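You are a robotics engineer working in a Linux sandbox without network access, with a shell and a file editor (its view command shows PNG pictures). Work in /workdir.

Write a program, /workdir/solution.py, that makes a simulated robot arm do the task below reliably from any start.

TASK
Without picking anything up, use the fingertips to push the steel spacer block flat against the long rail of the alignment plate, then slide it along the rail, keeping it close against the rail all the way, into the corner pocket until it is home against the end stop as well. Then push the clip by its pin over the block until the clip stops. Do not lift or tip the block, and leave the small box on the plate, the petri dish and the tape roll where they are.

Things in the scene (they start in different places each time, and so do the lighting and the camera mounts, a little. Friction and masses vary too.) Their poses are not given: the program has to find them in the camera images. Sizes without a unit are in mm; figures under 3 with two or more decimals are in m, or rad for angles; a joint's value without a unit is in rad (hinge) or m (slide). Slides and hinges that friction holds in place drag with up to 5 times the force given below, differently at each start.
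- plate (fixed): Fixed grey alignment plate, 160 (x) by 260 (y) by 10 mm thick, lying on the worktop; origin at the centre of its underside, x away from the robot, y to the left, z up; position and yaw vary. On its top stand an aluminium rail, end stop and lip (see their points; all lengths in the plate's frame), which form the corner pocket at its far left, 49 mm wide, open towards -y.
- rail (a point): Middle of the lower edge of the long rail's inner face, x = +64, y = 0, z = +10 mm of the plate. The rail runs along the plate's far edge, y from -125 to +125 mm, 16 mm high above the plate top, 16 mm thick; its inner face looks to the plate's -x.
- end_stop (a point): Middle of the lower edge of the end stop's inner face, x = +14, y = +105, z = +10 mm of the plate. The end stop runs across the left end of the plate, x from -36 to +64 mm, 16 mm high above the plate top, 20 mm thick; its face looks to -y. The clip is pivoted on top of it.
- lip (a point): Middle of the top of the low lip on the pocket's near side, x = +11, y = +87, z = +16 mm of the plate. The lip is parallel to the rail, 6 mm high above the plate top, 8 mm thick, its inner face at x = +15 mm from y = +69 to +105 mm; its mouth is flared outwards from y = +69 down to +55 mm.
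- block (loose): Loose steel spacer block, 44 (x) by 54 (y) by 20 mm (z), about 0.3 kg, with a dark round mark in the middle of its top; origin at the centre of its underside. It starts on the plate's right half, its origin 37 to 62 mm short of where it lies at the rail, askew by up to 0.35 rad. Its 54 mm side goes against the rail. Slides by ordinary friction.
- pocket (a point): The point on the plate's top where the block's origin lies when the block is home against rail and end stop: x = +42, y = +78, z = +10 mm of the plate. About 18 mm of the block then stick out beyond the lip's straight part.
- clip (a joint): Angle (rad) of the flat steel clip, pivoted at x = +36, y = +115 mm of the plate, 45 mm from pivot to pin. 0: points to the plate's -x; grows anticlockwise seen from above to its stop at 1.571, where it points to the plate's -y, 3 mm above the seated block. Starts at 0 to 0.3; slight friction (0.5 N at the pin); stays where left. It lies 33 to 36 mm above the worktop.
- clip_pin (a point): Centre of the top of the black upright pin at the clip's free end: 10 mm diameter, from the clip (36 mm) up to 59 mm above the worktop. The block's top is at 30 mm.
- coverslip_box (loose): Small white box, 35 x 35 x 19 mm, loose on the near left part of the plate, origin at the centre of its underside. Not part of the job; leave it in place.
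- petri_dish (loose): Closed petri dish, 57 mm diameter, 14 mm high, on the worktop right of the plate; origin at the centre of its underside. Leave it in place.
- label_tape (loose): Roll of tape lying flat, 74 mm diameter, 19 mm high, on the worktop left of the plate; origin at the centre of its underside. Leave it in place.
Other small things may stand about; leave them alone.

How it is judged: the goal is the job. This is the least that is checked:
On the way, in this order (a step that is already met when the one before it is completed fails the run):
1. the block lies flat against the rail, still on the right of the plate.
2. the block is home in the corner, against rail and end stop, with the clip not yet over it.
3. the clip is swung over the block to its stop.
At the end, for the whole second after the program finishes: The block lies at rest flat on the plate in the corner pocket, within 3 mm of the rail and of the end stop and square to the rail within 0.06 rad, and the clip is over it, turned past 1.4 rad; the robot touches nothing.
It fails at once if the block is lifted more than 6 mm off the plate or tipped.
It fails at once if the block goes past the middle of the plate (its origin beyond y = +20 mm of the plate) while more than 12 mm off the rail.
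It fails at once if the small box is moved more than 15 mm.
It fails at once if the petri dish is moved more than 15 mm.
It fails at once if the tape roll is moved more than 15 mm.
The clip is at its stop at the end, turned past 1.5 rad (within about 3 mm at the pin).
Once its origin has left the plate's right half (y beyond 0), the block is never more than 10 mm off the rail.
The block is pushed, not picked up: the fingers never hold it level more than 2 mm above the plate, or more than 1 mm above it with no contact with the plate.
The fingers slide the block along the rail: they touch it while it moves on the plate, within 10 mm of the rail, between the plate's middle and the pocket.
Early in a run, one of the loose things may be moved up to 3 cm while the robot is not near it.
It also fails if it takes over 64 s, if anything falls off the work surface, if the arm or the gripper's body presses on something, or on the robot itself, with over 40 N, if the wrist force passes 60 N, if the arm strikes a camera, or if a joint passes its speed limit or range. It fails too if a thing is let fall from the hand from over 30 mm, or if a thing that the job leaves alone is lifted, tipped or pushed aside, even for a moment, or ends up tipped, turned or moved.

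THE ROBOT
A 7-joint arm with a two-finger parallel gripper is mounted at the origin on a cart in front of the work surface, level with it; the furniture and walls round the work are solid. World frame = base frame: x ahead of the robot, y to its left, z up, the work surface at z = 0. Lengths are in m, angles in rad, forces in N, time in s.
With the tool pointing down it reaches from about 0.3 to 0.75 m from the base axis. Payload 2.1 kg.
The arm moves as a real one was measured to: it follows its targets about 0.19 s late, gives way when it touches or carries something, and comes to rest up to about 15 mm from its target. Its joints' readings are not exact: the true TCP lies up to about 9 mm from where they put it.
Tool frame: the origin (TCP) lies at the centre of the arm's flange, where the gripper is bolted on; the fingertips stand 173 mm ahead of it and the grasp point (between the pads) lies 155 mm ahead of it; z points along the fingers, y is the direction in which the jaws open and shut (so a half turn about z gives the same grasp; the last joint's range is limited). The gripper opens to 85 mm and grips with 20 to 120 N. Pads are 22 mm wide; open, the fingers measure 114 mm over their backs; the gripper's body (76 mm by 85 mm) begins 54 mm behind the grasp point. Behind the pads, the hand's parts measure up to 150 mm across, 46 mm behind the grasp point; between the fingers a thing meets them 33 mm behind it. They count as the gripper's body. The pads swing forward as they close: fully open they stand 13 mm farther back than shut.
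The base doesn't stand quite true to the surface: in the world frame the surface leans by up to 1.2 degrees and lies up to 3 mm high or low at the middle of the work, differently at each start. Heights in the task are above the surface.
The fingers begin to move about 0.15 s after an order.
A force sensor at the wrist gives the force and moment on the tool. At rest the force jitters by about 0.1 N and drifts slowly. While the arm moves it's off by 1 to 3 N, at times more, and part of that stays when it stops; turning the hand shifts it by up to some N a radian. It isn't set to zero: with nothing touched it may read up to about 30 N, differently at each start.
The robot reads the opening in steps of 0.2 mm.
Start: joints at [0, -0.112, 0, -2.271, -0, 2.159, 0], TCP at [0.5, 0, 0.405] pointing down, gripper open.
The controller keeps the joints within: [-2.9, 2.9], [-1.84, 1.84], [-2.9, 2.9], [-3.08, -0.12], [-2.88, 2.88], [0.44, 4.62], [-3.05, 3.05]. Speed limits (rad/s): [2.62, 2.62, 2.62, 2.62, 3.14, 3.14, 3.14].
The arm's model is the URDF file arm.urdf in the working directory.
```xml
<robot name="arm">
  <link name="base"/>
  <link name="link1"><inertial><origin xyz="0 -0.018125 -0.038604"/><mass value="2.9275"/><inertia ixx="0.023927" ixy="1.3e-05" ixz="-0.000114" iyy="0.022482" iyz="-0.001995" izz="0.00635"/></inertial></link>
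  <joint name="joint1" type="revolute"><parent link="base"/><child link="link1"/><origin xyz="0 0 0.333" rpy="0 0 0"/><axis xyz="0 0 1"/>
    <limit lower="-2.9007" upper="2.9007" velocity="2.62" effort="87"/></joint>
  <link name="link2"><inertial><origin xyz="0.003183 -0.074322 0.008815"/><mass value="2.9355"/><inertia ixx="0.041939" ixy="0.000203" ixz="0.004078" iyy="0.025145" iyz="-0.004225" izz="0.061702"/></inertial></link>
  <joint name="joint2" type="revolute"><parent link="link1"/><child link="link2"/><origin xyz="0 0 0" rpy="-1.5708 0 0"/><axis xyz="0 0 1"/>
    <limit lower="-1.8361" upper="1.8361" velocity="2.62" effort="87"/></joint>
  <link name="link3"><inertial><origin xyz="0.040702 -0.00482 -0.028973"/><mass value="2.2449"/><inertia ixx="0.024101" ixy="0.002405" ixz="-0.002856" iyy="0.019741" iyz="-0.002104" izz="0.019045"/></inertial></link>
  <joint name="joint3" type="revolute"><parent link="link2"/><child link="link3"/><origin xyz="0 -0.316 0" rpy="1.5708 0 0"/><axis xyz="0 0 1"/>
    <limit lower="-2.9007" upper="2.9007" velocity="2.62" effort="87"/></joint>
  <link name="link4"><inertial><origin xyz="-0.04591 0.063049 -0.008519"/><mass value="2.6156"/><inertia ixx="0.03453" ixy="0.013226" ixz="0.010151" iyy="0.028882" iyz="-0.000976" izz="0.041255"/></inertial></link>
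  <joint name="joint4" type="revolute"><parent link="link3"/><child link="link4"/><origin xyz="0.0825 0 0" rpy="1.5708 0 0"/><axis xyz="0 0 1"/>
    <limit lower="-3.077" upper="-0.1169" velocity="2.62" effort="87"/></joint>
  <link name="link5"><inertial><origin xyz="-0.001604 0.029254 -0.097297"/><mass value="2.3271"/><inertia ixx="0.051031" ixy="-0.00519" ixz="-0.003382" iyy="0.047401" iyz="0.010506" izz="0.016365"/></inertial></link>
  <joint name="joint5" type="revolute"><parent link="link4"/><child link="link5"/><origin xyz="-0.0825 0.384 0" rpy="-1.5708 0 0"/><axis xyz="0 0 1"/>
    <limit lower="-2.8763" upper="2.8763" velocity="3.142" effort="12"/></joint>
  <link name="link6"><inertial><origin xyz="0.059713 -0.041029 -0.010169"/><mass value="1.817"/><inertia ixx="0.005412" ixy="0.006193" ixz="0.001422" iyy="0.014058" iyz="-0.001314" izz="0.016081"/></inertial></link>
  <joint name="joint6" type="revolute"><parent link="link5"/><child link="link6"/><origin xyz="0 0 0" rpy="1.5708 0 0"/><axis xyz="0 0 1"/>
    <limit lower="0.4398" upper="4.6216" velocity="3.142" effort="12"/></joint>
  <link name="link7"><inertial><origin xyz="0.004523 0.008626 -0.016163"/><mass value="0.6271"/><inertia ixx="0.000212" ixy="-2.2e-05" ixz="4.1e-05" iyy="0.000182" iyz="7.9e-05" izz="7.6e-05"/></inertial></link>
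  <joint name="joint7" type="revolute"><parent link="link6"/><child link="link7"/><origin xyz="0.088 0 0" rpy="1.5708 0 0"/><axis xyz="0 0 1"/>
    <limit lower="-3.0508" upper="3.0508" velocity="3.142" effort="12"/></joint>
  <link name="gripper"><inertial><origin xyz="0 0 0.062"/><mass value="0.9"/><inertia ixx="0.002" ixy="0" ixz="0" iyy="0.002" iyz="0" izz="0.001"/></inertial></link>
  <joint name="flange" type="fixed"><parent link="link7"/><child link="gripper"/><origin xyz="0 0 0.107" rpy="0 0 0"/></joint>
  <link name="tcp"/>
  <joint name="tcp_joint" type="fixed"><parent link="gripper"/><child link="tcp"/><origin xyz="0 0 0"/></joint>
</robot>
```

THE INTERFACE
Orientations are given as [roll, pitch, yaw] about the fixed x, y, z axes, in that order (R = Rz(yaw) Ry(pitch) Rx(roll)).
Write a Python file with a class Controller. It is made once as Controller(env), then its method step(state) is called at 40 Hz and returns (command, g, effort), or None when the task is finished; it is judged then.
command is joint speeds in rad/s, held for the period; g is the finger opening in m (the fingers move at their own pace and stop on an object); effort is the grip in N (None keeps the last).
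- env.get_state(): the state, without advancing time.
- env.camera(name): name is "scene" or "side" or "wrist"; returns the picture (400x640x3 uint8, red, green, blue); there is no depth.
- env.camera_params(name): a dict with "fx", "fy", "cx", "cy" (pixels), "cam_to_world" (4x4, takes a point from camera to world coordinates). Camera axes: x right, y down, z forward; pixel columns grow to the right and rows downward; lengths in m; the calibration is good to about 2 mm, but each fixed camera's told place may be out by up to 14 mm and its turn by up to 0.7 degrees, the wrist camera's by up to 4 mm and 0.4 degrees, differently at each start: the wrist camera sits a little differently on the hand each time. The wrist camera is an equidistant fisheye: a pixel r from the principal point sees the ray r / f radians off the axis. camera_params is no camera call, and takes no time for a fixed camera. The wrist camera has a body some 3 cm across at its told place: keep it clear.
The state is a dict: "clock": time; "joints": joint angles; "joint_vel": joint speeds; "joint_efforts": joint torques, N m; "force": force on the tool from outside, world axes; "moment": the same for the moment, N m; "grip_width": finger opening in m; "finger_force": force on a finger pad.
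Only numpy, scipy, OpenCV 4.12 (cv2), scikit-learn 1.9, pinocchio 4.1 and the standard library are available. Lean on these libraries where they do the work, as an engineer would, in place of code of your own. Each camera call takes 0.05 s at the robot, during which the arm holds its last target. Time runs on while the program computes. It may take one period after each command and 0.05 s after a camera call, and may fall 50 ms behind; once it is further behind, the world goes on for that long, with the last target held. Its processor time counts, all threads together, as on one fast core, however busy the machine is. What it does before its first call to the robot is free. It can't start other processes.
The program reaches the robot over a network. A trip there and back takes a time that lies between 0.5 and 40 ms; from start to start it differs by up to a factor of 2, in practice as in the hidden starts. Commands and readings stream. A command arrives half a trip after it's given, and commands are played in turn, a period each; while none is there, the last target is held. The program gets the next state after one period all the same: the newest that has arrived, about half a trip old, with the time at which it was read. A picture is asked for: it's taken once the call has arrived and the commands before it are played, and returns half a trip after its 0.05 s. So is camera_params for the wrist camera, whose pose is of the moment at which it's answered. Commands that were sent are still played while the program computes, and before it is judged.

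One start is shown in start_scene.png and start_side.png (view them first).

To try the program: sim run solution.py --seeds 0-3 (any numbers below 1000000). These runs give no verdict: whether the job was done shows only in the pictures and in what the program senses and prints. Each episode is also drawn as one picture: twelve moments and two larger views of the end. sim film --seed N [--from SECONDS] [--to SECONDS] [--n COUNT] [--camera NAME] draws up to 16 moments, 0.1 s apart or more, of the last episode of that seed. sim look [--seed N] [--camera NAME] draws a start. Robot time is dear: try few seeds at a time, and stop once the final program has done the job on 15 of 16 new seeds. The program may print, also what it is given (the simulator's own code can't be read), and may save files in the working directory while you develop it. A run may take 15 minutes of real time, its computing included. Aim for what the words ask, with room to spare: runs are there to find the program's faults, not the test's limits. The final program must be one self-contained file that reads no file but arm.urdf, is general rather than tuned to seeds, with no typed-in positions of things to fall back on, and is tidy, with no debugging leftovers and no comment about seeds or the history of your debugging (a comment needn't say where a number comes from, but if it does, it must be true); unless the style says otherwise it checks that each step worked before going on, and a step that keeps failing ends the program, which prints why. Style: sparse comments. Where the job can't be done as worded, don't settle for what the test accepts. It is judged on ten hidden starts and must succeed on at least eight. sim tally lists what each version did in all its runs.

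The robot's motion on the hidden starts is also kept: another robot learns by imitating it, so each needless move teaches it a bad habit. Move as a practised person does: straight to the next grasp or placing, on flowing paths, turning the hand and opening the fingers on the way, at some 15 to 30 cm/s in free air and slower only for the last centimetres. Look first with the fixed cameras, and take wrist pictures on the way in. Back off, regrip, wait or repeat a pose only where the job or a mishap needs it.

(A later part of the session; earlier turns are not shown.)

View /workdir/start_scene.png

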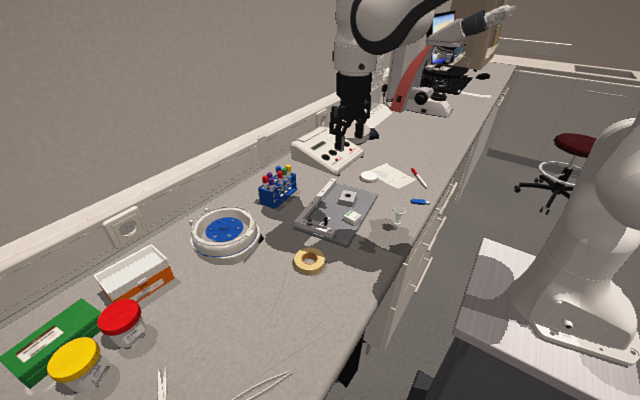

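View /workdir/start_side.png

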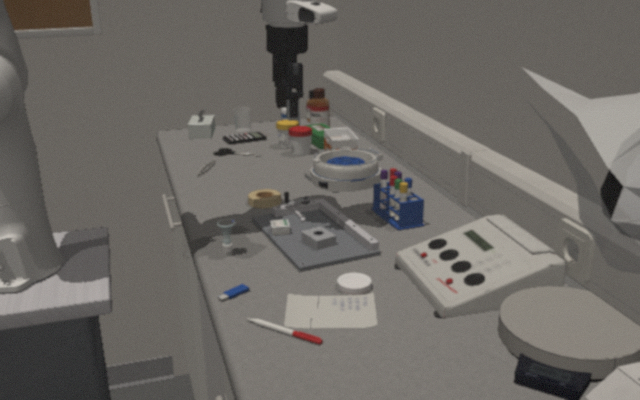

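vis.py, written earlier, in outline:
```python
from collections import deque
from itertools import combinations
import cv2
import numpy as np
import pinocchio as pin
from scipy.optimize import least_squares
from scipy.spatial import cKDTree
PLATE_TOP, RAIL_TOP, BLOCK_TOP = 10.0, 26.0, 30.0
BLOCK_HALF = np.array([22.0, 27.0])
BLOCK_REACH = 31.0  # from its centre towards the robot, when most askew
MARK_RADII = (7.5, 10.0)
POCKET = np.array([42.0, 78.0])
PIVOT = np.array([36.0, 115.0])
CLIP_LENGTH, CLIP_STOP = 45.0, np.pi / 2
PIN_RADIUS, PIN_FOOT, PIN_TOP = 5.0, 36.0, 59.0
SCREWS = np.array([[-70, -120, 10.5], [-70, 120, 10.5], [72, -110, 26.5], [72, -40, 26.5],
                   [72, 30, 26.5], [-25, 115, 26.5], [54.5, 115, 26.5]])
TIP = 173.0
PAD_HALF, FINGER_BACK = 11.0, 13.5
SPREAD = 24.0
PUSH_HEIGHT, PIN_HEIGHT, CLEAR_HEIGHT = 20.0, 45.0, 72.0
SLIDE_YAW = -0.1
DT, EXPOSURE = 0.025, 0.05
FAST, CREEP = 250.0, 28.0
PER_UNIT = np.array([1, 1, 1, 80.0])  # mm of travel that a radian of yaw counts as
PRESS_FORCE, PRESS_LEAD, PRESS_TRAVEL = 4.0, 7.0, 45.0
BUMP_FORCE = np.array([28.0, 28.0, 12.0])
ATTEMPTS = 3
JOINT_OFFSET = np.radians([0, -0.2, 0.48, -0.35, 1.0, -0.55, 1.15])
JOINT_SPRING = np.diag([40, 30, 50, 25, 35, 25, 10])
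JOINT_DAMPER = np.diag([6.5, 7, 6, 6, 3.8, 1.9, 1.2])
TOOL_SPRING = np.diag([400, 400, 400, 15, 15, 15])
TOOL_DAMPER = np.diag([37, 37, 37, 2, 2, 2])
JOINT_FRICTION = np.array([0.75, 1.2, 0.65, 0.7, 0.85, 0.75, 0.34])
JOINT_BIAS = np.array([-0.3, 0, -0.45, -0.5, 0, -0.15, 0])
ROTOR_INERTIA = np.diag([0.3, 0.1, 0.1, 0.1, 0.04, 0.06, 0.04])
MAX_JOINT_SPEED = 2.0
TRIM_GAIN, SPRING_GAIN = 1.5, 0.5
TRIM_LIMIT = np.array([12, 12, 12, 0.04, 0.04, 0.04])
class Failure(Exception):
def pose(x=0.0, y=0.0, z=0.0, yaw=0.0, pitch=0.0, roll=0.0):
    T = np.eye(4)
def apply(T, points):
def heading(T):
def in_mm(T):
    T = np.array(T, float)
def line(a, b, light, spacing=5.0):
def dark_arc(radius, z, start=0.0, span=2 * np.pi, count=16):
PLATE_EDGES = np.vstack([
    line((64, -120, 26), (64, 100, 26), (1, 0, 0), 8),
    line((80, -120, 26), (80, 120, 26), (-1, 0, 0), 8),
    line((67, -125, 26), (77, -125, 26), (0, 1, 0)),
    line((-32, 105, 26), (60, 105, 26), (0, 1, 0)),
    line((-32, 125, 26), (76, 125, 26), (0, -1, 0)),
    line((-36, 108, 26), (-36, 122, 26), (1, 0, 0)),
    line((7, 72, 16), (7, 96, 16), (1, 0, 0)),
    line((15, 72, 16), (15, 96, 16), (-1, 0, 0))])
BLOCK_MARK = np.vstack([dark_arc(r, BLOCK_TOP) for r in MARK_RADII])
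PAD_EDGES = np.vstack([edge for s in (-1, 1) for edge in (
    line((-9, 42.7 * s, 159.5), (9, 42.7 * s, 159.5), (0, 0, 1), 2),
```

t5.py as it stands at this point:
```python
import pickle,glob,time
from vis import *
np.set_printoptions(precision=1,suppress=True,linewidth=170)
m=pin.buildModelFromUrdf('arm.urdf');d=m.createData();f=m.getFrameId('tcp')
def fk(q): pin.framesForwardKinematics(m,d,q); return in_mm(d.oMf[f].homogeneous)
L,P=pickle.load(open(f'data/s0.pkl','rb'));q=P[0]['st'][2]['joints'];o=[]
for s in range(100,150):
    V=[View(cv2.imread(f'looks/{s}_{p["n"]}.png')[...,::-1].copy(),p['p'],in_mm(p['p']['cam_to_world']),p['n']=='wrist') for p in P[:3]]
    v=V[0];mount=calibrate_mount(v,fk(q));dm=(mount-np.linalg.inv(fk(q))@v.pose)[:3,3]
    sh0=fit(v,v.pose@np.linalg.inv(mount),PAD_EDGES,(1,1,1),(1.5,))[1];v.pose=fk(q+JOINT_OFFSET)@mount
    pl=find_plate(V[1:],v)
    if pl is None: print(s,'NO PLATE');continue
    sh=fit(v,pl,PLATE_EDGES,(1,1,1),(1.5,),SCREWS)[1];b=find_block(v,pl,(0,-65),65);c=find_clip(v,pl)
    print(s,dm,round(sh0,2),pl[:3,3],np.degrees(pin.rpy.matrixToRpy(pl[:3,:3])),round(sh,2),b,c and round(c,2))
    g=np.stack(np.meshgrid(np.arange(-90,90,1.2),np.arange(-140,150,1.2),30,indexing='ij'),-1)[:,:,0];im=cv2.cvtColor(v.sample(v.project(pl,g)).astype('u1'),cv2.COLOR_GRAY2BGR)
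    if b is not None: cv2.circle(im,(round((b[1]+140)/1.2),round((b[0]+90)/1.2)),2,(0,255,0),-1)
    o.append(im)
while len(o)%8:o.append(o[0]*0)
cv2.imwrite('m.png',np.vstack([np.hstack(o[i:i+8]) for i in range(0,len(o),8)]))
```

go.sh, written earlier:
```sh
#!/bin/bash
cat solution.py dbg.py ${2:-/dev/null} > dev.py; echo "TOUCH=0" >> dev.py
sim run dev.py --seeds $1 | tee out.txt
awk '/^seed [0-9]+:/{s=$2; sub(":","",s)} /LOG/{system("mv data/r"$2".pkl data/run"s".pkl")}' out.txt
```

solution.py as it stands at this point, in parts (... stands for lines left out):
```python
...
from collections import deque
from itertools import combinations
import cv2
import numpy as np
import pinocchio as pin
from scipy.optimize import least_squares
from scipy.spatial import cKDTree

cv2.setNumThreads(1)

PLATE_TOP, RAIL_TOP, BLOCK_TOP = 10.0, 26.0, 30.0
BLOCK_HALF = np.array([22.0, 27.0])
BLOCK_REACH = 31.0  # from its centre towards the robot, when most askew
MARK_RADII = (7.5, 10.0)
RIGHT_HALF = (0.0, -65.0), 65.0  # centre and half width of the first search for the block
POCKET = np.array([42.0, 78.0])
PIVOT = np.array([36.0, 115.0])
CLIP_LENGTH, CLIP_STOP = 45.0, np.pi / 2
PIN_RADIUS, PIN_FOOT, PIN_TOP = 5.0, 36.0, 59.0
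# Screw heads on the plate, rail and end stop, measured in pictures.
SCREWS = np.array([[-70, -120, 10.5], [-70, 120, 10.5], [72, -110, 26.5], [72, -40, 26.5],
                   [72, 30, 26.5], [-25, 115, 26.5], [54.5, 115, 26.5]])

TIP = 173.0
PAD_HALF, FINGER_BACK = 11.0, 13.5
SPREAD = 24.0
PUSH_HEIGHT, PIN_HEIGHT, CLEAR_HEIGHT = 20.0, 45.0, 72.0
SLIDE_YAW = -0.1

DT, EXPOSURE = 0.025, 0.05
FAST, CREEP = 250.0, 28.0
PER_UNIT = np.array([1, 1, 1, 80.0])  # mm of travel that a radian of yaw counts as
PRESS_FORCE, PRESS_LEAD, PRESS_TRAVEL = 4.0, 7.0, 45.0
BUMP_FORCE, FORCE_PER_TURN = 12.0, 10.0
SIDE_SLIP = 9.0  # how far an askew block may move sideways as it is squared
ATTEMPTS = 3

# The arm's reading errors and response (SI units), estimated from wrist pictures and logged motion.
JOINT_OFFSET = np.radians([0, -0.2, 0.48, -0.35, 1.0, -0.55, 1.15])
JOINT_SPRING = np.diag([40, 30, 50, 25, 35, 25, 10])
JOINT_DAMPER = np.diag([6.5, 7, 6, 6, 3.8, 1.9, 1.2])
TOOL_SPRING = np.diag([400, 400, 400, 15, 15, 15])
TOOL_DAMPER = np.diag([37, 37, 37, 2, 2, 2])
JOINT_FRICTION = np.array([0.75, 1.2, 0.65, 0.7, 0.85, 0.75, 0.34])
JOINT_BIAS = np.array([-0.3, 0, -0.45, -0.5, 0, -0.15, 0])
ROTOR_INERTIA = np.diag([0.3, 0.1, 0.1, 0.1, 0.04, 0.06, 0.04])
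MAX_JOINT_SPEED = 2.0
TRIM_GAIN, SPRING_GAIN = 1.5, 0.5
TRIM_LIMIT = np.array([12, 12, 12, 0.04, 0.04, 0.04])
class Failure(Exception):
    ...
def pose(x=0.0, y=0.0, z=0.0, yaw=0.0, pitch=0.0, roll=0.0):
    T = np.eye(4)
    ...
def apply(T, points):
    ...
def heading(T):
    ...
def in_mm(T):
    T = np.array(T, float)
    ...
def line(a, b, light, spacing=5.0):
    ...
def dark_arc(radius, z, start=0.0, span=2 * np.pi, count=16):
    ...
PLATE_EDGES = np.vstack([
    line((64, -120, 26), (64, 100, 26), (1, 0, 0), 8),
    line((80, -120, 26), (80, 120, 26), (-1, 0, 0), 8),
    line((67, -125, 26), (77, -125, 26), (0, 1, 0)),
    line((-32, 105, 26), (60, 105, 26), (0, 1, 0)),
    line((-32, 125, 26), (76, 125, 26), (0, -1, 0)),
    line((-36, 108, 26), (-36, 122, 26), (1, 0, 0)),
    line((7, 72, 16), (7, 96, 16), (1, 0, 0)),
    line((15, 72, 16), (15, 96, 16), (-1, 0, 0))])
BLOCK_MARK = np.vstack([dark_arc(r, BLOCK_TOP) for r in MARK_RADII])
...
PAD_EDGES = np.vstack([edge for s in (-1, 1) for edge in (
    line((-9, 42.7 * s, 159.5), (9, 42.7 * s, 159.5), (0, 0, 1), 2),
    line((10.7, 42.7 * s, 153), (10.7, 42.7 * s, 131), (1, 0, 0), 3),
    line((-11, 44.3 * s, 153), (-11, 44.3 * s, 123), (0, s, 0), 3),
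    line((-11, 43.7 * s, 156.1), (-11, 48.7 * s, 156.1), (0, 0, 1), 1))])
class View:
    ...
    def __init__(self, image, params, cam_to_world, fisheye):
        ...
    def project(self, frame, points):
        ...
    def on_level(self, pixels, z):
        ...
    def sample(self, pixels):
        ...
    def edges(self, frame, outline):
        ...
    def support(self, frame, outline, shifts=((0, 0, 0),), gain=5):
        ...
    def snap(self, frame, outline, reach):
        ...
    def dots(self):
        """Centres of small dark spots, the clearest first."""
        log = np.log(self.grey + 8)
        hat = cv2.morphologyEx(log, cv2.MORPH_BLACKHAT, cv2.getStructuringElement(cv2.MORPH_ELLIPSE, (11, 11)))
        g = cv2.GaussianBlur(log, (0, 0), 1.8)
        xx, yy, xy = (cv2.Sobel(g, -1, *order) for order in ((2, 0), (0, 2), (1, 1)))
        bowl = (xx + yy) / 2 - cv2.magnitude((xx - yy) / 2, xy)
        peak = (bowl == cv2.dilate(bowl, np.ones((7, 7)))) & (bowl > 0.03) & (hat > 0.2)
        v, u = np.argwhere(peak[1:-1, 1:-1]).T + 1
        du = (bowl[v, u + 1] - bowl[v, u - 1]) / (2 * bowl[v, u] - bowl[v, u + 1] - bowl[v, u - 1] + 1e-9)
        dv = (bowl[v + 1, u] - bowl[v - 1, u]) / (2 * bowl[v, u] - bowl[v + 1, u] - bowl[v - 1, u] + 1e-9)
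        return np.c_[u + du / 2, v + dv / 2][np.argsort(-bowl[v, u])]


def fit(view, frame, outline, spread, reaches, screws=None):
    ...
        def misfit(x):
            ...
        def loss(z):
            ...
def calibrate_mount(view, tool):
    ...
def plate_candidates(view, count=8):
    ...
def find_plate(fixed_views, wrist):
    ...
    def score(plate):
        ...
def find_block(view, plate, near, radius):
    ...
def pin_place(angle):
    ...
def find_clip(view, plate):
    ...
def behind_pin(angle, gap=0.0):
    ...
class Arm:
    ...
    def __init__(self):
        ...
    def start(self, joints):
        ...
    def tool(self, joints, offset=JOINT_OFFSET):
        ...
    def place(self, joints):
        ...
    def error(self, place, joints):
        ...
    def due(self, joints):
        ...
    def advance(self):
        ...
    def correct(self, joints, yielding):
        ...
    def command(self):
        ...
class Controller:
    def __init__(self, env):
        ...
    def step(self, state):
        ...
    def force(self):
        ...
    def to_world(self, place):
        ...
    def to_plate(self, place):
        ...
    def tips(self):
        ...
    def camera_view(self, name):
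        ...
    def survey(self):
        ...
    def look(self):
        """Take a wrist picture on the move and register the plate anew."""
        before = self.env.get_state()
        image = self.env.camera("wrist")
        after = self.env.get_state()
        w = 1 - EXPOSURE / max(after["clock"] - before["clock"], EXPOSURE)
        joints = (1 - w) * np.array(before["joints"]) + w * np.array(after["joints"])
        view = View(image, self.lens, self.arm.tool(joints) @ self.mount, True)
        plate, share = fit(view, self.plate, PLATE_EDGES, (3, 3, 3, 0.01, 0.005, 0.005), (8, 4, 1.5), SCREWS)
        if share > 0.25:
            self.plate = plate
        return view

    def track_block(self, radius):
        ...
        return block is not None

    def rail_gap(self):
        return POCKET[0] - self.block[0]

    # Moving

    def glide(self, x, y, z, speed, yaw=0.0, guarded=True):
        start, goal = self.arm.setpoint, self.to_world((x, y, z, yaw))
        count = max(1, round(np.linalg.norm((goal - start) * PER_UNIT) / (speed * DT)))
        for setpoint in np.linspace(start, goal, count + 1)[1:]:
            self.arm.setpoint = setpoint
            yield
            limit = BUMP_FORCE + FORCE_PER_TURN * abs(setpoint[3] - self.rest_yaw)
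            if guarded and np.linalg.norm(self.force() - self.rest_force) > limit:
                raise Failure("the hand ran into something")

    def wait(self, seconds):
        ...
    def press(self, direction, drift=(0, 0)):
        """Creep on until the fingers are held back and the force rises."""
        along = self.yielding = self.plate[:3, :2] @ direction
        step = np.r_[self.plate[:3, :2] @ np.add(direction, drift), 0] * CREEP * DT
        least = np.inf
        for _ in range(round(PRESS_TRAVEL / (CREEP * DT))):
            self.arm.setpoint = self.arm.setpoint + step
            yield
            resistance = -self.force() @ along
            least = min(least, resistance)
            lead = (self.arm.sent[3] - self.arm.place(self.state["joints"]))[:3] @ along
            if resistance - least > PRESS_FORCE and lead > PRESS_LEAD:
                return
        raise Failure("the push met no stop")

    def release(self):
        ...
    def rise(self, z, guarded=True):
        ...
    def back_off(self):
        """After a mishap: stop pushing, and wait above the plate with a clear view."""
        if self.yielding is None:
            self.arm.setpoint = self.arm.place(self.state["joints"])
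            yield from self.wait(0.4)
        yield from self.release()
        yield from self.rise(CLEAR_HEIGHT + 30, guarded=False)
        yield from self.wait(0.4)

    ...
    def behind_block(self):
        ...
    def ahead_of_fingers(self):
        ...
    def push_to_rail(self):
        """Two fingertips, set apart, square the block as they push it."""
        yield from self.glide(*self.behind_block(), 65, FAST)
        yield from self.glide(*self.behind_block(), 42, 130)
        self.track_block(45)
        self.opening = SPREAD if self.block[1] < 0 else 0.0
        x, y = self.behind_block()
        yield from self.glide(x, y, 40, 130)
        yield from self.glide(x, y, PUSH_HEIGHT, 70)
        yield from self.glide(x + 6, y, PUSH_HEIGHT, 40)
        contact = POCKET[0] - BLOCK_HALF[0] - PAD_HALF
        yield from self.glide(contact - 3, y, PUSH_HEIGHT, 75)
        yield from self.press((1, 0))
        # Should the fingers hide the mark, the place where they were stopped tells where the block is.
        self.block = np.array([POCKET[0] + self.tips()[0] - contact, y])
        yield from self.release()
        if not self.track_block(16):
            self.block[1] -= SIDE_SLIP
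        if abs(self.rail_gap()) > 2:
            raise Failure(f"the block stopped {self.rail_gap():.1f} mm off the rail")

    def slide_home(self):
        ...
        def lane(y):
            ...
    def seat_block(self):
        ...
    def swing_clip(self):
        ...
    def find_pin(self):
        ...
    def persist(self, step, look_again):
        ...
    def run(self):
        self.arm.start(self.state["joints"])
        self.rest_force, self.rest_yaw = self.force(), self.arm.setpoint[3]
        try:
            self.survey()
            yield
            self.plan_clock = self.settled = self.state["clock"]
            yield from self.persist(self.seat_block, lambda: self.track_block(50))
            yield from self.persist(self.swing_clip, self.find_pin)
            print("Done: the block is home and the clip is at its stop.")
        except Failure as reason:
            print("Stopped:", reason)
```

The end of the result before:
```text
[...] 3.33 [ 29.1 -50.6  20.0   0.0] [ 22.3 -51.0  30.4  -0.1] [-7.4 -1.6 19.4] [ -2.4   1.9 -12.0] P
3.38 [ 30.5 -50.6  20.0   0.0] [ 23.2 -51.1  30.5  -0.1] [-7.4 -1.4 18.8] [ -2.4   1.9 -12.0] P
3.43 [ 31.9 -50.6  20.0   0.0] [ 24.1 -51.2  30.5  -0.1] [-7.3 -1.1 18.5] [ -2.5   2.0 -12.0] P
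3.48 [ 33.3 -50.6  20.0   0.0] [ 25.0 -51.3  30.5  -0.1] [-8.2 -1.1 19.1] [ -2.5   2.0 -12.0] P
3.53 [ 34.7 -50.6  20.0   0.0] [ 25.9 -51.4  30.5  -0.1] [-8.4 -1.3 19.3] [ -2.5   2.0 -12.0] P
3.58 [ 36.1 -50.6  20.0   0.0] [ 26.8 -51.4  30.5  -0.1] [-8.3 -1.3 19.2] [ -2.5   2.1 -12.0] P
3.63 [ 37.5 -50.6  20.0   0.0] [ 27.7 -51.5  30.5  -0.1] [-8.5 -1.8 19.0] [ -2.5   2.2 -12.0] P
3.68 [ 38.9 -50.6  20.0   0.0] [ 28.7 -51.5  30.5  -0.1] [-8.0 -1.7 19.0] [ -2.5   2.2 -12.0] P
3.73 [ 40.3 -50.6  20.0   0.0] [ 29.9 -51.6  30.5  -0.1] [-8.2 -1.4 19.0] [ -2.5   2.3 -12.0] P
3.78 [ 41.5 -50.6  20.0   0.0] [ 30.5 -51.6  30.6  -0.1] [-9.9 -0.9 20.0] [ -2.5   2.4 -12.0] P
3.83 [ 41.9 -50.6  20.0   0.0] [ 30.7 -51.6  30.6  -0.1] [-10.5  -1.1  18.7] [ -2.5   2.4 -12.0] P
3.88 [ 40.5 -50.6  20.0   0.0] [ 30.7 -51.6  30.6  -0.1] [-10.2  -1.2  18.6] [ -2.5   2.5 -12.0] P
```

```bash
cd /workdir; python3 - <<'E'
s=open('solution.py').read()
def rep(a,b):
    global s
    assert s.count(a)==1,(a,s.count(a))
    s=s.replace(a,b)
rep("PLATE_TOP, RAIL_TOP, BLOCK_TOP = 10.0, 26.0, 30.0","BLOCK_TOP = 30.0")
rep("BUMP_FORCE, FORCE_PER_TURN = 12.0, 10.0","BUMP_FORCE, FORCE_PER_TURN = 12.0, 10.0\nLANDING_FORCE, LANDING_HEIGHT = 5.0, 4.0")
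rep('''            limit = BUMP_FORCE + FORCE_PER_TURN * abs(setpoint[3] - self.rest_yaw)
            if guarded and np.linalg.norm(self.force() - self.rest_force) > limit:
                raise Failure("the hand ran into something")
''','''            if guarded:
                self.guard()
''')
rep('''    def glide(self''','''    def guard(self):
        joints, force = self.state["joints"], self.force() - self.rest_force
        held_up = (self.arm.place(joints) - self.arm.due(joints))[2]
        if force[2] > LANDING_FORCE and held_up > LANDING_HEIGHT:
            self.yielding = None
            raise Failure("the fingertips came down on something")
        limit = BUMP_FORCE + FORCE_PER_TURN * abs(self.arm.setpoint[3] - self.rest_yaw)
        if self.yielding is None and np.linalg.norm(force) > limit:
            raise Failure("the hand ran into something")

    def glide(self''')
rep('''            yield
            resistance =''','''            yield
            self.guard()
            resistance =''')
rep('''            self.arm.setpoint = self.arm.place(self.state["joints"])
            yield from self.wait(0.4)''','''            self.arm.setpoint = self.arm.place(self.state["joints"]) + (0, 0, 3, 0)
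            yield from self.wait(0.3)''')
rep("if abs(self.rail_gap()) > 2:","if not -3.5 < self.rail_gap() < 2:")
rep('''            print("Done: the block is home and the clip is at its stop.")''','''            rail, stop = POCKET - self.block
            print(f"Done: block {rail:.1f} mm off the rail, {stop:.1f} mm off the end stop; clip at {self.clip:.2f} rad")''')
rep('''            self.survey()
            yield
''','''            self.survey()
            yield  # the plan's clock starts with the first state after the survey
''')
open('solution.py','w').write(s)
E
./go.sh 21 fault2.py
```

```text
seed 21: ran (13.69 s, 0.1 s of it while the program computed)
  peaks (forces smoothed over 0.04 s; joint_speed as a share of its limit): {'wrist_N': 21.86, 'joint_speed': 0.45}
  printed:
    1.2 True [ -3.96 -50.65]
    seat_block, attempt 1: the fingertips came down on something
    3.0 True [  0.21 -47.83]
    3.3 True [  0.25 -47.94]
    5.4 True [ 43.69 -42.24]
    6.9 True [41.73 -0.79]
    9.0 True [42.18 78.03]
    Done: block -0.2 mm off the rail, -0.0 mm off the end stop; clip at 1.58 rad
    LOG 3400401351 [2.18 0.12 0.37]
seed 21 drawn, picture: /workdir/pics/film_19_21.png
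1 run
```

```bash
cd /workdir; cat > t7.py <<'E'
import pickle,numpy as np,cv2,sys
from solution import *
o=[]
for s in sys.argv[1:]:
  L,P,first,mount=pickle.load(open(f'data/run{s}.pkl','rb'))
  for p in P[3:]:
    if not(p['tips'][2]<25 and p['tips'][0]<15 and p['block'][0]>35 and p['tips'][1]<0):continue
    v=View.__new__(View);v.__dict__=p['v'];b=find_block(v,p['plate'],p['block'],16)
    print(s,p['t'],b,p['tips'].round(1),(np.linalg.inv(p['old'])@p['plate'])[:3,3].round(1))
    im=cv2.cvtColor(cv2.resize((255*(v.grey/255)**.6).astype('u1'),None,fx=4,fy=4,interpolation=cv2.INTER_CUBIC),cv2.COLOR_GRAY2BGR)
    for u in v.project(p['plate']@pose(*b),BLOCK_MARK[:,0]): cv2.circle(im,tuple(((u+.5)*4).astype(int).tolist()),1,(0,0,255),-1)
    o.append(im[280*4:390*4,300*4:420*4])
while len(o)%4:o.append(o[0]*0)
cv2.imwrite('m.png',np.vstack([np.hstack(o[i:i+4]) for i in range(0,len(o),4)]))
E
python3 t7.py 21 20 10 11 12 13 0 1
```

View /workdir/m.png

```text
21 5.4167 [ 43.69228217 -42.24320576] [  9.1 -48.2  19.    0. ] [1.3 0.8 0.8]
20 3.8167 [ 42.18742944 -85.6876874 ] [  8.2 -79.7  18.7   0. ] [-0.2  0.8  1.5]
10 3.5167 [ 41.79493501 -81.43461749] [  9.  -78.2  18.1  -0. ] [-0.5  1.   2. ]
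10 13.3083 [37.31453095 75.19049488] [ -0.2 -30.2  21.3  -0. ] [-0.3  0.  -0.2]
10 15.2 [48.44367179 77.31557811] [  0.3 -30.7   9.9  -0. ] [-0.1  0.2 -0.2]
11 3.6833 [ 42.17944918 -46.18641661] [  8.8 -53.3  19.5   0. ] [1.  0.1 0.7]
11 12.8167 [36.40868399 74.65045344] [ -0.6 -30.1  20.9  -0. ] [0.4 0.2 0.2]
11 14.5 [48.0550692  77.58417537] [ -0.7 -30.   10.   -0. ] [-0.1 -0.   0.2]
12 3.5 [ 42.04045485 -65.63056725] [  8.5 -73.2  19.3   0. ] [-0.1  0.2  0.5]
12 12.8333 [37.09269764 74.07307652] [ -0.3 -29.7  22.   -0. ] [-0.1 -0.1 -0.7]
12 14.6667 [39.51715368 73.33727801] [ -0.7 -29.3  10.3  -0. ] [ 0.1  0.2 -0.1]
13 3.675 [ 41.9305586  -42.41904543] [  9.5 -51.3  17.   -0. ] [-0.3  0.2  2.9]
13 13.1333 [35.07958107 73.30297798] [ -0.6 -30.3  21.1  -0. ] [-0.1  0.4  0.2]
13 15.0 None [ -0.1 -30.1  10.4  -0. ] [ 0.2  0.  -0.3]
Traceback (most recent call last):
  File "/workdir/t7.py", line 11, in <module>
    for u in v.project(p['plate']@pose(*b),BLOCK_MARK[:,0]): cv2.circle(im,tuple(((u+.5)*4).astype(int).tolist()),1,(0,0,255),-1)
                                  ~~~~^^^^
TypeError: solution.pose() argument after * must be an iterable, not NoneType
```

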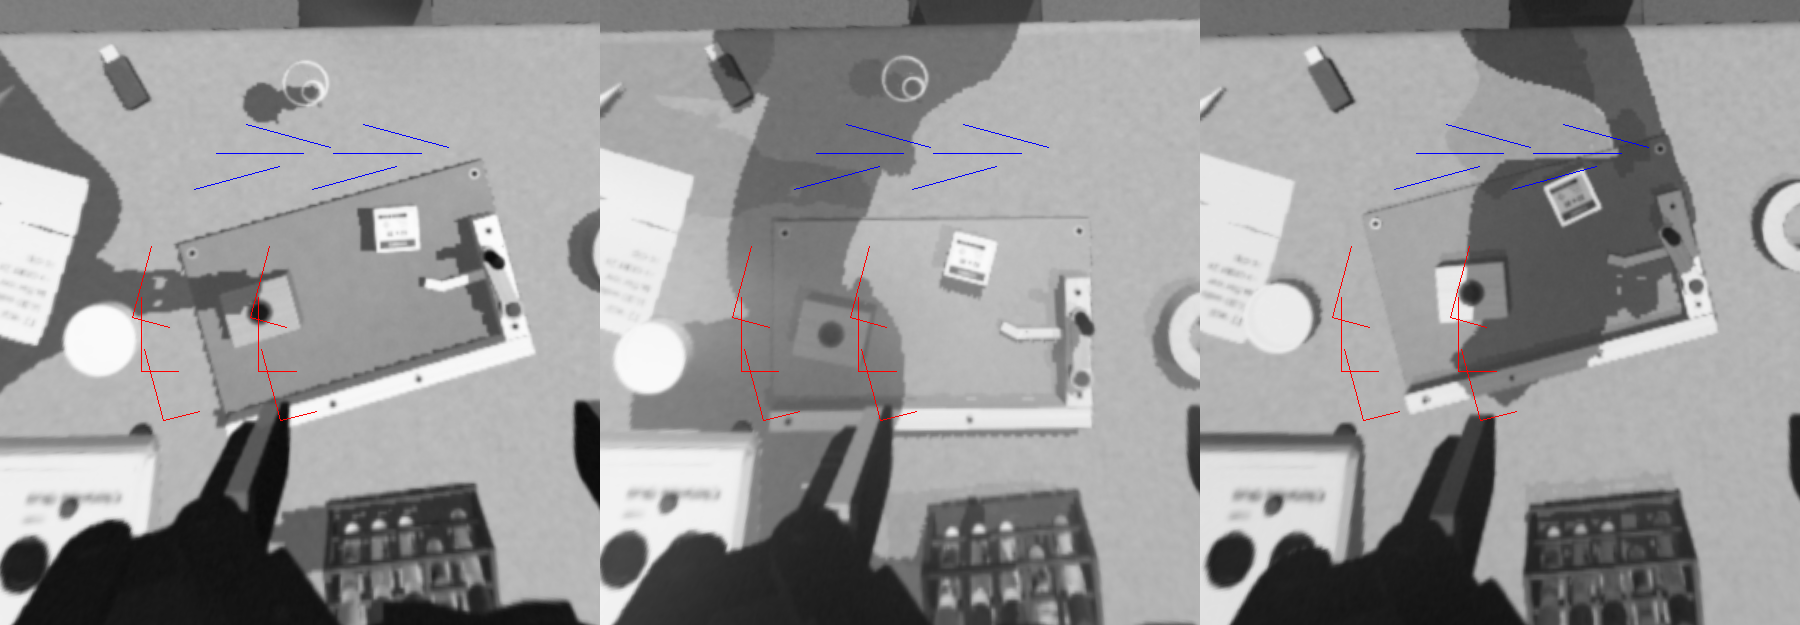

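```bash
cd /workdir; sed -i "s/and p\['tips'\]\[1\]<0)/and p['t']<7)/" t7.py; python3 t7.py 21 20 10 11 12 13 0 1
```

View /workdir/m.png

```text
21 5.4167 [ 43.69228217 -42.24320576] [  9.1 -48.2  19.    0. ] [1.3 0.8 0.8]
20 3.8167 [ 42.18742944 -85.6876874 ] [  8.2 -79.7  18.7   0. ] [-0.2  0.8  1.5]
10 3.5167 [ 41.79493501 -81.43461749] [  9.  -78.2  18.1  -0. ] [-0.5  1.   2. ]
11 3.6833 [ 42.17944918 -46.18641661] [  8.8 -53.3  19.5   0. ] [1.  0.1 0.7]
12 3.5 [ 42.04045485 -65.63056725] [  8.5 -73.2  19.3   0. ] [-0.1  0.2  0.5]
13 3.675 [ 41.9305586  -42.41904543] [  9.5 -51.3  17.   -0. ] [-0.3  0.2  2.9]
0 3.2417 [ 41.77675634 -62.14718786] [ 10.1 -61.   18.2  -0. ] [-0.1  0.7  1.9]
1 3.4167 [ 42.0240361  -65.24986061] [ 10.  -67.6  18.3   0. ] [ 0.1 -0.1  2.1]
```

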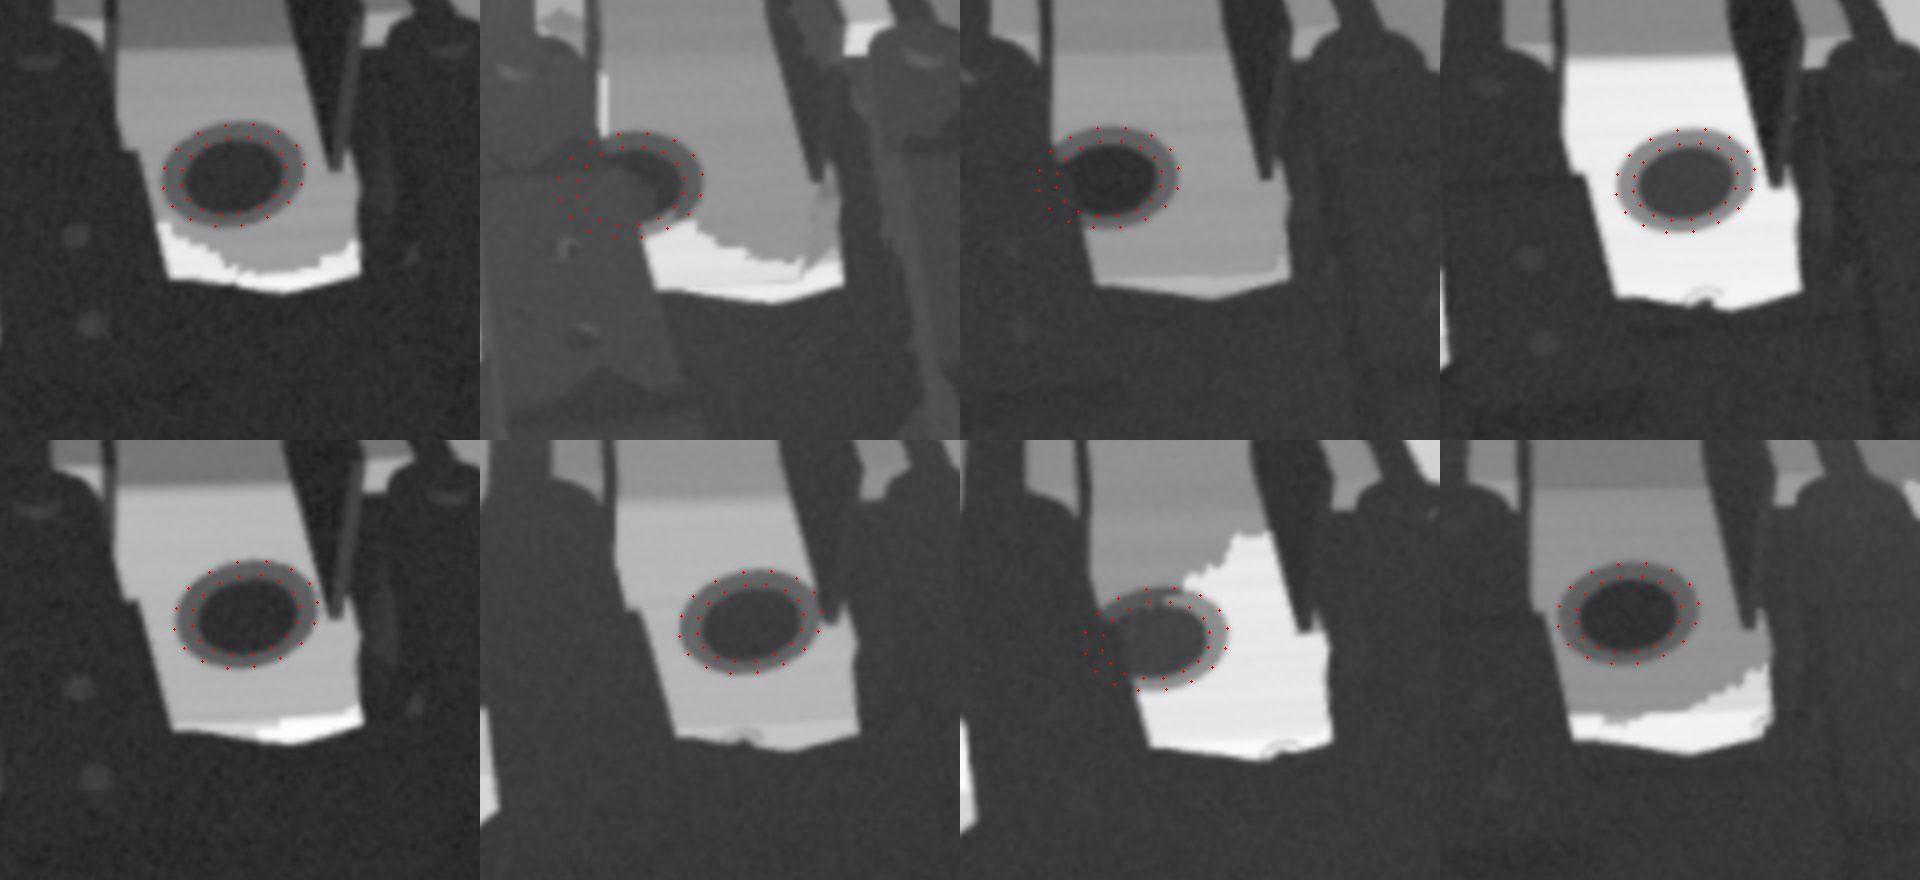

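```bash
cd /workdir; cat > t8.py <<'E'
import pickle,numpy as np,cv2,glob
from solution import *
np.set_printoptions(precision=2,suppress=True,linewidth=170)
L,P,first,mount=pickle.load(open(f'data/run21.pkl','rb'))
p=[p for p in P if 5<p['t']<6][0];v=View.__new__(View);v.__dict__=p['v']
im=cv2.cvtColor(cv2.resize(v.grey.astype('u1'),None,fx=3,fy=3,interpolation=cv2.INTER_CUBIC),cv2.COLOR_GRAY2BGR)
for u in v.project(p['plate'],np.vstack([PLATE_EDGES[:,0],SCREWS])): cv2.circle(im,tuple(((u+.5)*3).astype(int).tolist()),2,(0,0,255),-1)
cv2.imwrite('m.png',im[200:])
for name,sp,re in(('now',(3,3,3,.01,.005,.005),(8,4,1.5)),('stiff',(3,3,3,.004,.0015,.0015),(8,4,1.5)),('r5',(3,3,3,.01,.005,.005),(5,3,1.5)),('both',(2,2,2,.003,.001,.001),(6,3,1.5))):
  out=[]
  for s in (21,20,10,11,12,13,0,1):
    L,P,first,mount=pickle.load(open(f'data/run{s}.pkl','rb'))
    for p in P[3:]:
      if p['block'][0]>40 and p['t']<9.1 and not(s==20 and p['t']>7):
        v=View.__new__(View);v.__dict__=p['v'];pl,sh=fit(v,p['old'],PLATE_EDGES,sp,re,SCREWS);b=find_block(v,pl,p['block'],16);out.append(b[0]-42)
  print(name,np.array(out),np.std(out))
E
python3 t8.py
```

View /workdir/m.png

```text
now [ 1.69 -0.27  0.18  0.19  0.31 -0.21  0.18  0.32  0.18 -0.07  0.23  0.04  0.22  0.16 -0.07 -0.05  0.23 -0.22  0.25  0.22  0.02  0.09  0.54] 0.373725198146665
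stiff [ 0.95 -0.05  0.13  0.09  0.37 -0.2   0.19  0.31  0.15 -0.11  0.14  0.15  0.22  0.17  0.53 -0.17  0.24 -0.25  0.24  0.23  0.06  0.14  0.54] 0.2581553133958066
r5 [ 1.63 -0.27  0.17  0.25  0.32 -0.18  0.19  0.29  0.22 -0.07  0.18  0.04  0.2   0.17 -0.05 -0.05  0.24 -0.26  0.26  0.22 -0.05  0.11  0.54] 0.36398018731184817
both [ 0.88 -0.03  0.12  0.12  0.38 -0.19  0.18  0.3   0.17 -0.12  0.16  0.24  0.21  0.17  0.58 -0.24  0.24 -0.23  0.23  0.24  0.03  0.15  0.54] 0.2544794281464084
```

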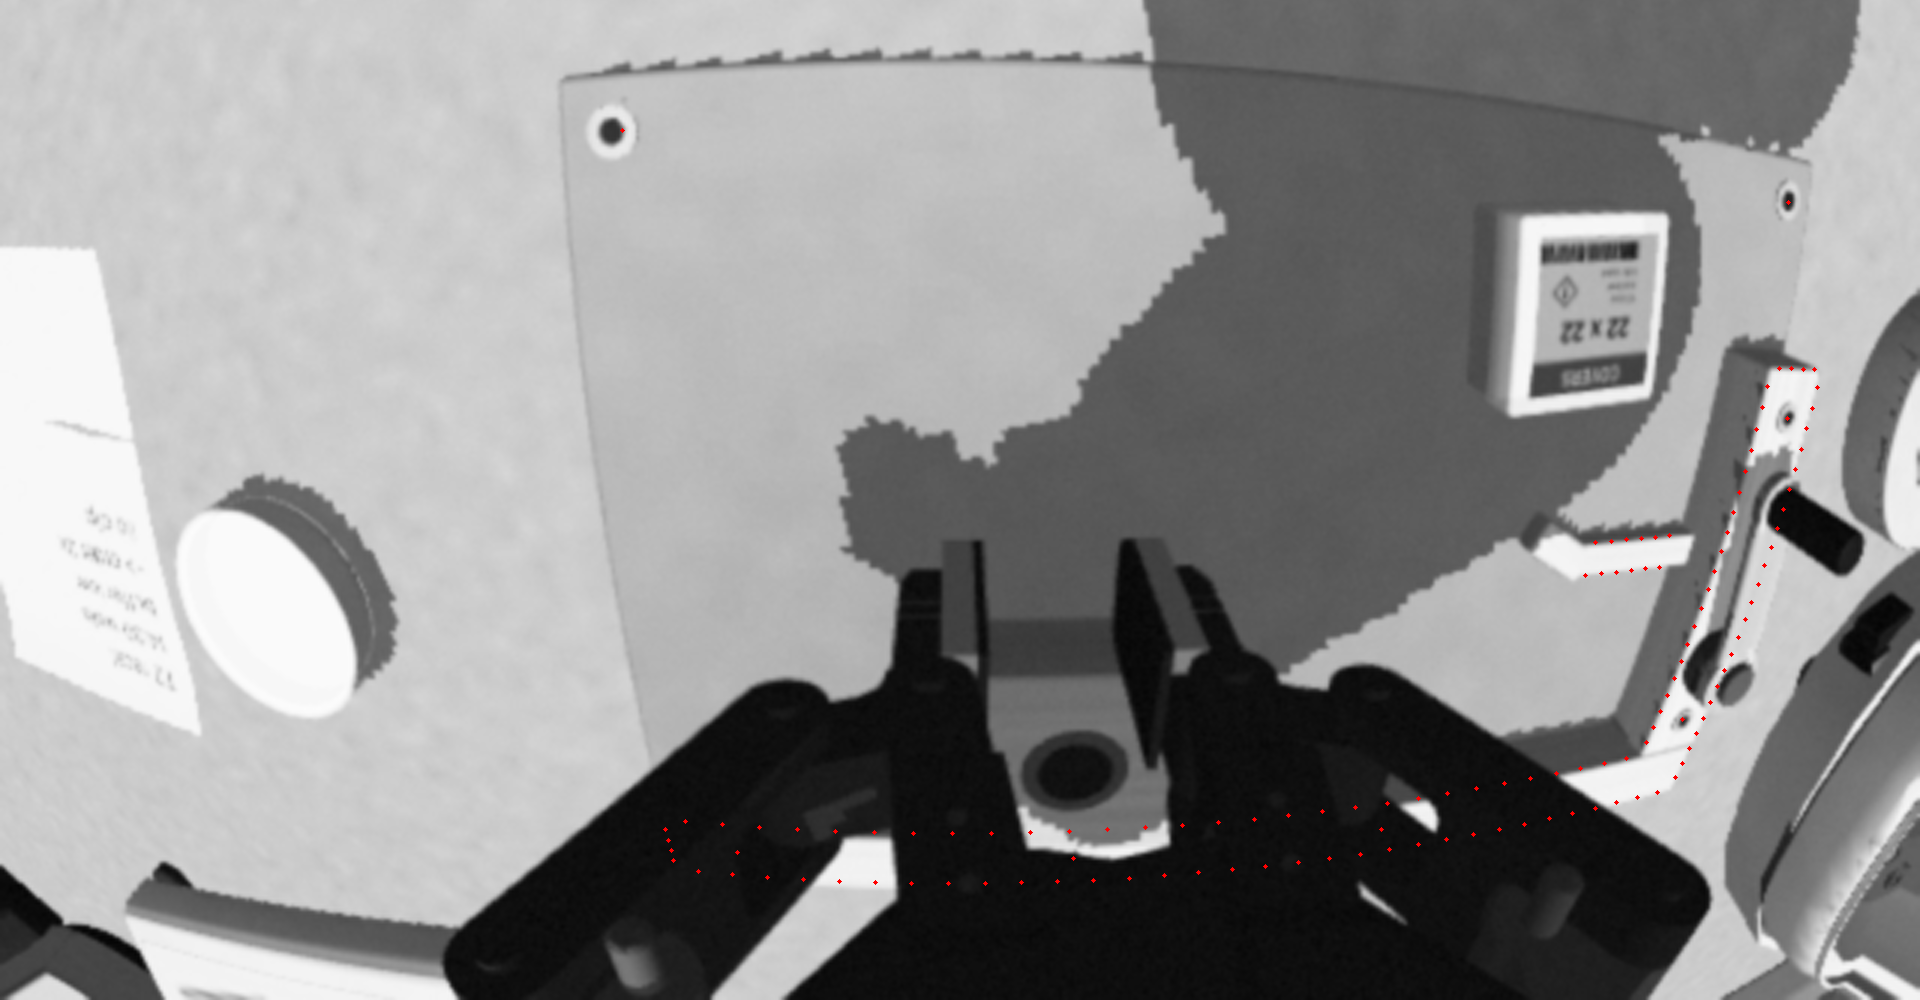

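```bash
cd /workdir; python3 - <<'E'
s=open('solution.py').read()
def rep(a,b):
    global s
    assert s.count(a)==1,(a,s.count(a))
    s=s.replace(a,b)
a=s.index("        hat = cv2.morph");b=s.index("        v, u = np.argwhere")
s=s[:a]+'''        bowl = np.zeros_like(log)
        for sigma in (1.8, 3.0):
            g = cv2.GaussianBlur(log, (0, 0), sigma)
            xx, yy, xy = (cv2.Sobel(g, -1, *order) for order in ((2, 0), (0, 2), (1, 1)))
            bowl = np.maximum(bowl, sigma ** 2 * ((xx + yy) / 2 - cv2.magnitude((xx - yy) / 2, xy)))
        hat = cv2.morphologyEx(log, cv2.MORPH_BLACKHAT, np.ones((13, 13), np.uint8))
        peak = (bowl == cv2.dilate(bowl, np.ones((7, 7)))) & (bowl > 0.1) & (hat > 0.2)
'''+s[b:]
rep("MARK_RADII = (7.5, 10.0)","MARK_RADII = (7.0, 10.0)")
rep("DT, EXPOSURE = 0.025, 0.05","DT = 0.025\nPICTURE_AGE = 0.057  # behind the state that arrives with it")
rep('w = 1 - EXPOSURE / max(after["clock"] - before["clock"], EXPOSURE)','w = 1 - PICTURE_AGE / max(after["clock"] - before["clock"], PICTURE_AGE)')
rep("(3, 3, 3, 0.01, 0.005, 0.005), (8, 4, 1.5)","(3, 3, 3, 0.005, 0.0025, 0.0025), (8, 4, 1.5)")
open('solution.py','w').write(s)
E
sed -i "s/('now',(3,3,3,.01,.005,.005)/('now',(3,3,3,.005,.0025,.0025)/" t8.py; python3 t8.py; sed -i 's/from vis/from solution/' t5.py; python3 t5.py > t5.txt; grep -c . t5.txt; grep -i "no" t5.txt; head -20 t5.txt; python3 -m pyflakes solution.py 2>&1 | head; awk 'length>120' solution.py
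```

```text
now [ 1.79 -0.19  0.34  0.44  0.4  -0.06  0.38  0.46  0.16 -0.02  0.32  0.19  0.37  0.27  0.17 -0.05  0.42  0.04  0.34  0.44  0.19  0.32  0.56] 0.3671430759311918
stiff [ 1.66 -0.11  0.31  0.45  0.44 -0.04  0.37  0.46  0.15 -0.03  0.32  0.31  0.37  0.27  0.33 -0.19  0.44 -0.02  0.31  0.45  0.17  0.31  0.56] 0.3485267937481262
r5 [ 1.97 -0.22  0.36  0.67  0.36 -0.01  0.38  0.45  0.18  0.03  0.24  0.11  0.36  0.27  0.05 -0.01  0.41  0.21  0.34  0.45  0.16  0.32  0.55] 0.40120049484294207
both [ 1.54 -0.04  0.3   0.46  0.45 -0.02  0.36  0.46  0.12 -0.05  0.37  0.36  0.37  0.27  0.38 -0.21  0.44  0.01  0.3   0.45  0.17  0.31  0.56] 0.3272954607106034
50
100 [-1.7 -0.2 -0.2] 0.94 [519.2  29.1   0.7] [0.1 1.  5.8] 0.91 [ -9.9 -68.1] 0.26
101 [-0.7 -0.   0.6] 1.0 [548.  -16.2  -0.5] [-0.5 -0.8  3. ] 0.87 [-12.8 -52.2] 0.16
102 [ 2.1 -0.8 -4.2] 0.95 [512.1   4.6  -1.2] [ 0.5  0.1 -5.4] 0.91 [ -2.8 -66.1] 0.28
103 [-0.7  1.8 -0.7] 0.97 [519.9 -28.5  -1.9] [-0.2 -0.3 10.6] 0.97 [  1.3 -77. ] 0.06
104 [-1.  -1.2  0.4] 1.0 [542.3  14.4   0. ] [  0.3   0.7 -10.5] 0.93 [-10.6 -57.5] 0.17
105 [ 1.7  3.1 -0.2] 0.97 [533.4  40.1   3.2] [-0.1  0.6  0.6] 0.9 [ -9.7 -73.7] 0.22
106 [1.1 0.3 0. ] 0.87 [549.1 -46.2   0.2] [-0.  -0.4 -1. ] 0.9 [  4.2 -76.2] 0.02
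107 [ 0.7  0.7 -2.6] 0.97 [533.4  -6.7   0.8] [-0.6  0.8  7.1] 0.85 [ -7.7 -78. ] 0.08
108 [-2.2 -0.4 -2.8] 0.96 [542.9   8.1   3.3] [ 0.4 -0.5 -4.1] 0.93 [-13.9 -77.8] 0.02
109 [ 1.8  3.7 -0.4] 0.96 [528.5  27.9   3.4] [-0.6 -0.1 -4.5] 0.92 [ -5. -74.] 0.16
110 [-1.4 -0.2  1.1] 0.94 [545.9  -2.6   1.5] [ 0.2 -0.5  0.4] 0.9 [-14.  -53.8] 0.24
111 [-0.3  0.5 -0.5] 0.96 [511.3 -34.    3.6] [-0.6  0.6  4.9] 0.86 [ -0.7 -76.8] 0.26
112 [ 1.5  1.9 -0. ] 0.97 [509.7  27.1  -2.3] [ -0.4  -0.4 -13.4] 0.92 [-18.1 -65.1] 0.04
113 [ 4.3  0.3 -0.6] 0.96 [508.4 -33.7   2.3] [0.5 0.2 3.5] 0.94 [ -8.3 -50.2] 0.26
114 [-0.8 -0.2 -3. ] 0.9 [537.  -36.3   0.1] [-0.7  0.1  6.2] 0.95 [ -4.9 -60.8] 0.14
115 [ 2.  -0.3 -5.4] 0.95 [534.9   5.   -0.1] [-0.3  1.   9.4] 0.88 [-19.8 -76.5] 0.06
116 [ 3.9 -2.1 -2. ] 0.95 [511.3  30.2   3.3] [ 0.   0.1 13. ] 0.94 [ -7.1 -62. ] 0.23
117 [ 2.   0.  -4.6] 0.91 [544.1 -33.7   0.7] [ 0.7  0.4 -3.8] 0.87 [ -6.9 -71.1] 0.28
118 [ 1.2 -1.2 -1.9] 0.96 [547.7  36.    0.3] [ 0.3 -0.  -8. ] 0.82 [ -6.8 -79.1] 0.3
119 [-2.9  1.   1.3] 0.96 [548.9  17.7   0.8] [  0.5  -0.  -10. ] 0.94 [ -1.1 -79.2] 0.16
            print(f"Done: block {rail:.1f} mm off the rail, {stop:.1f} mm off the end stop; clip at {self.clip:.2f} rad")
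```

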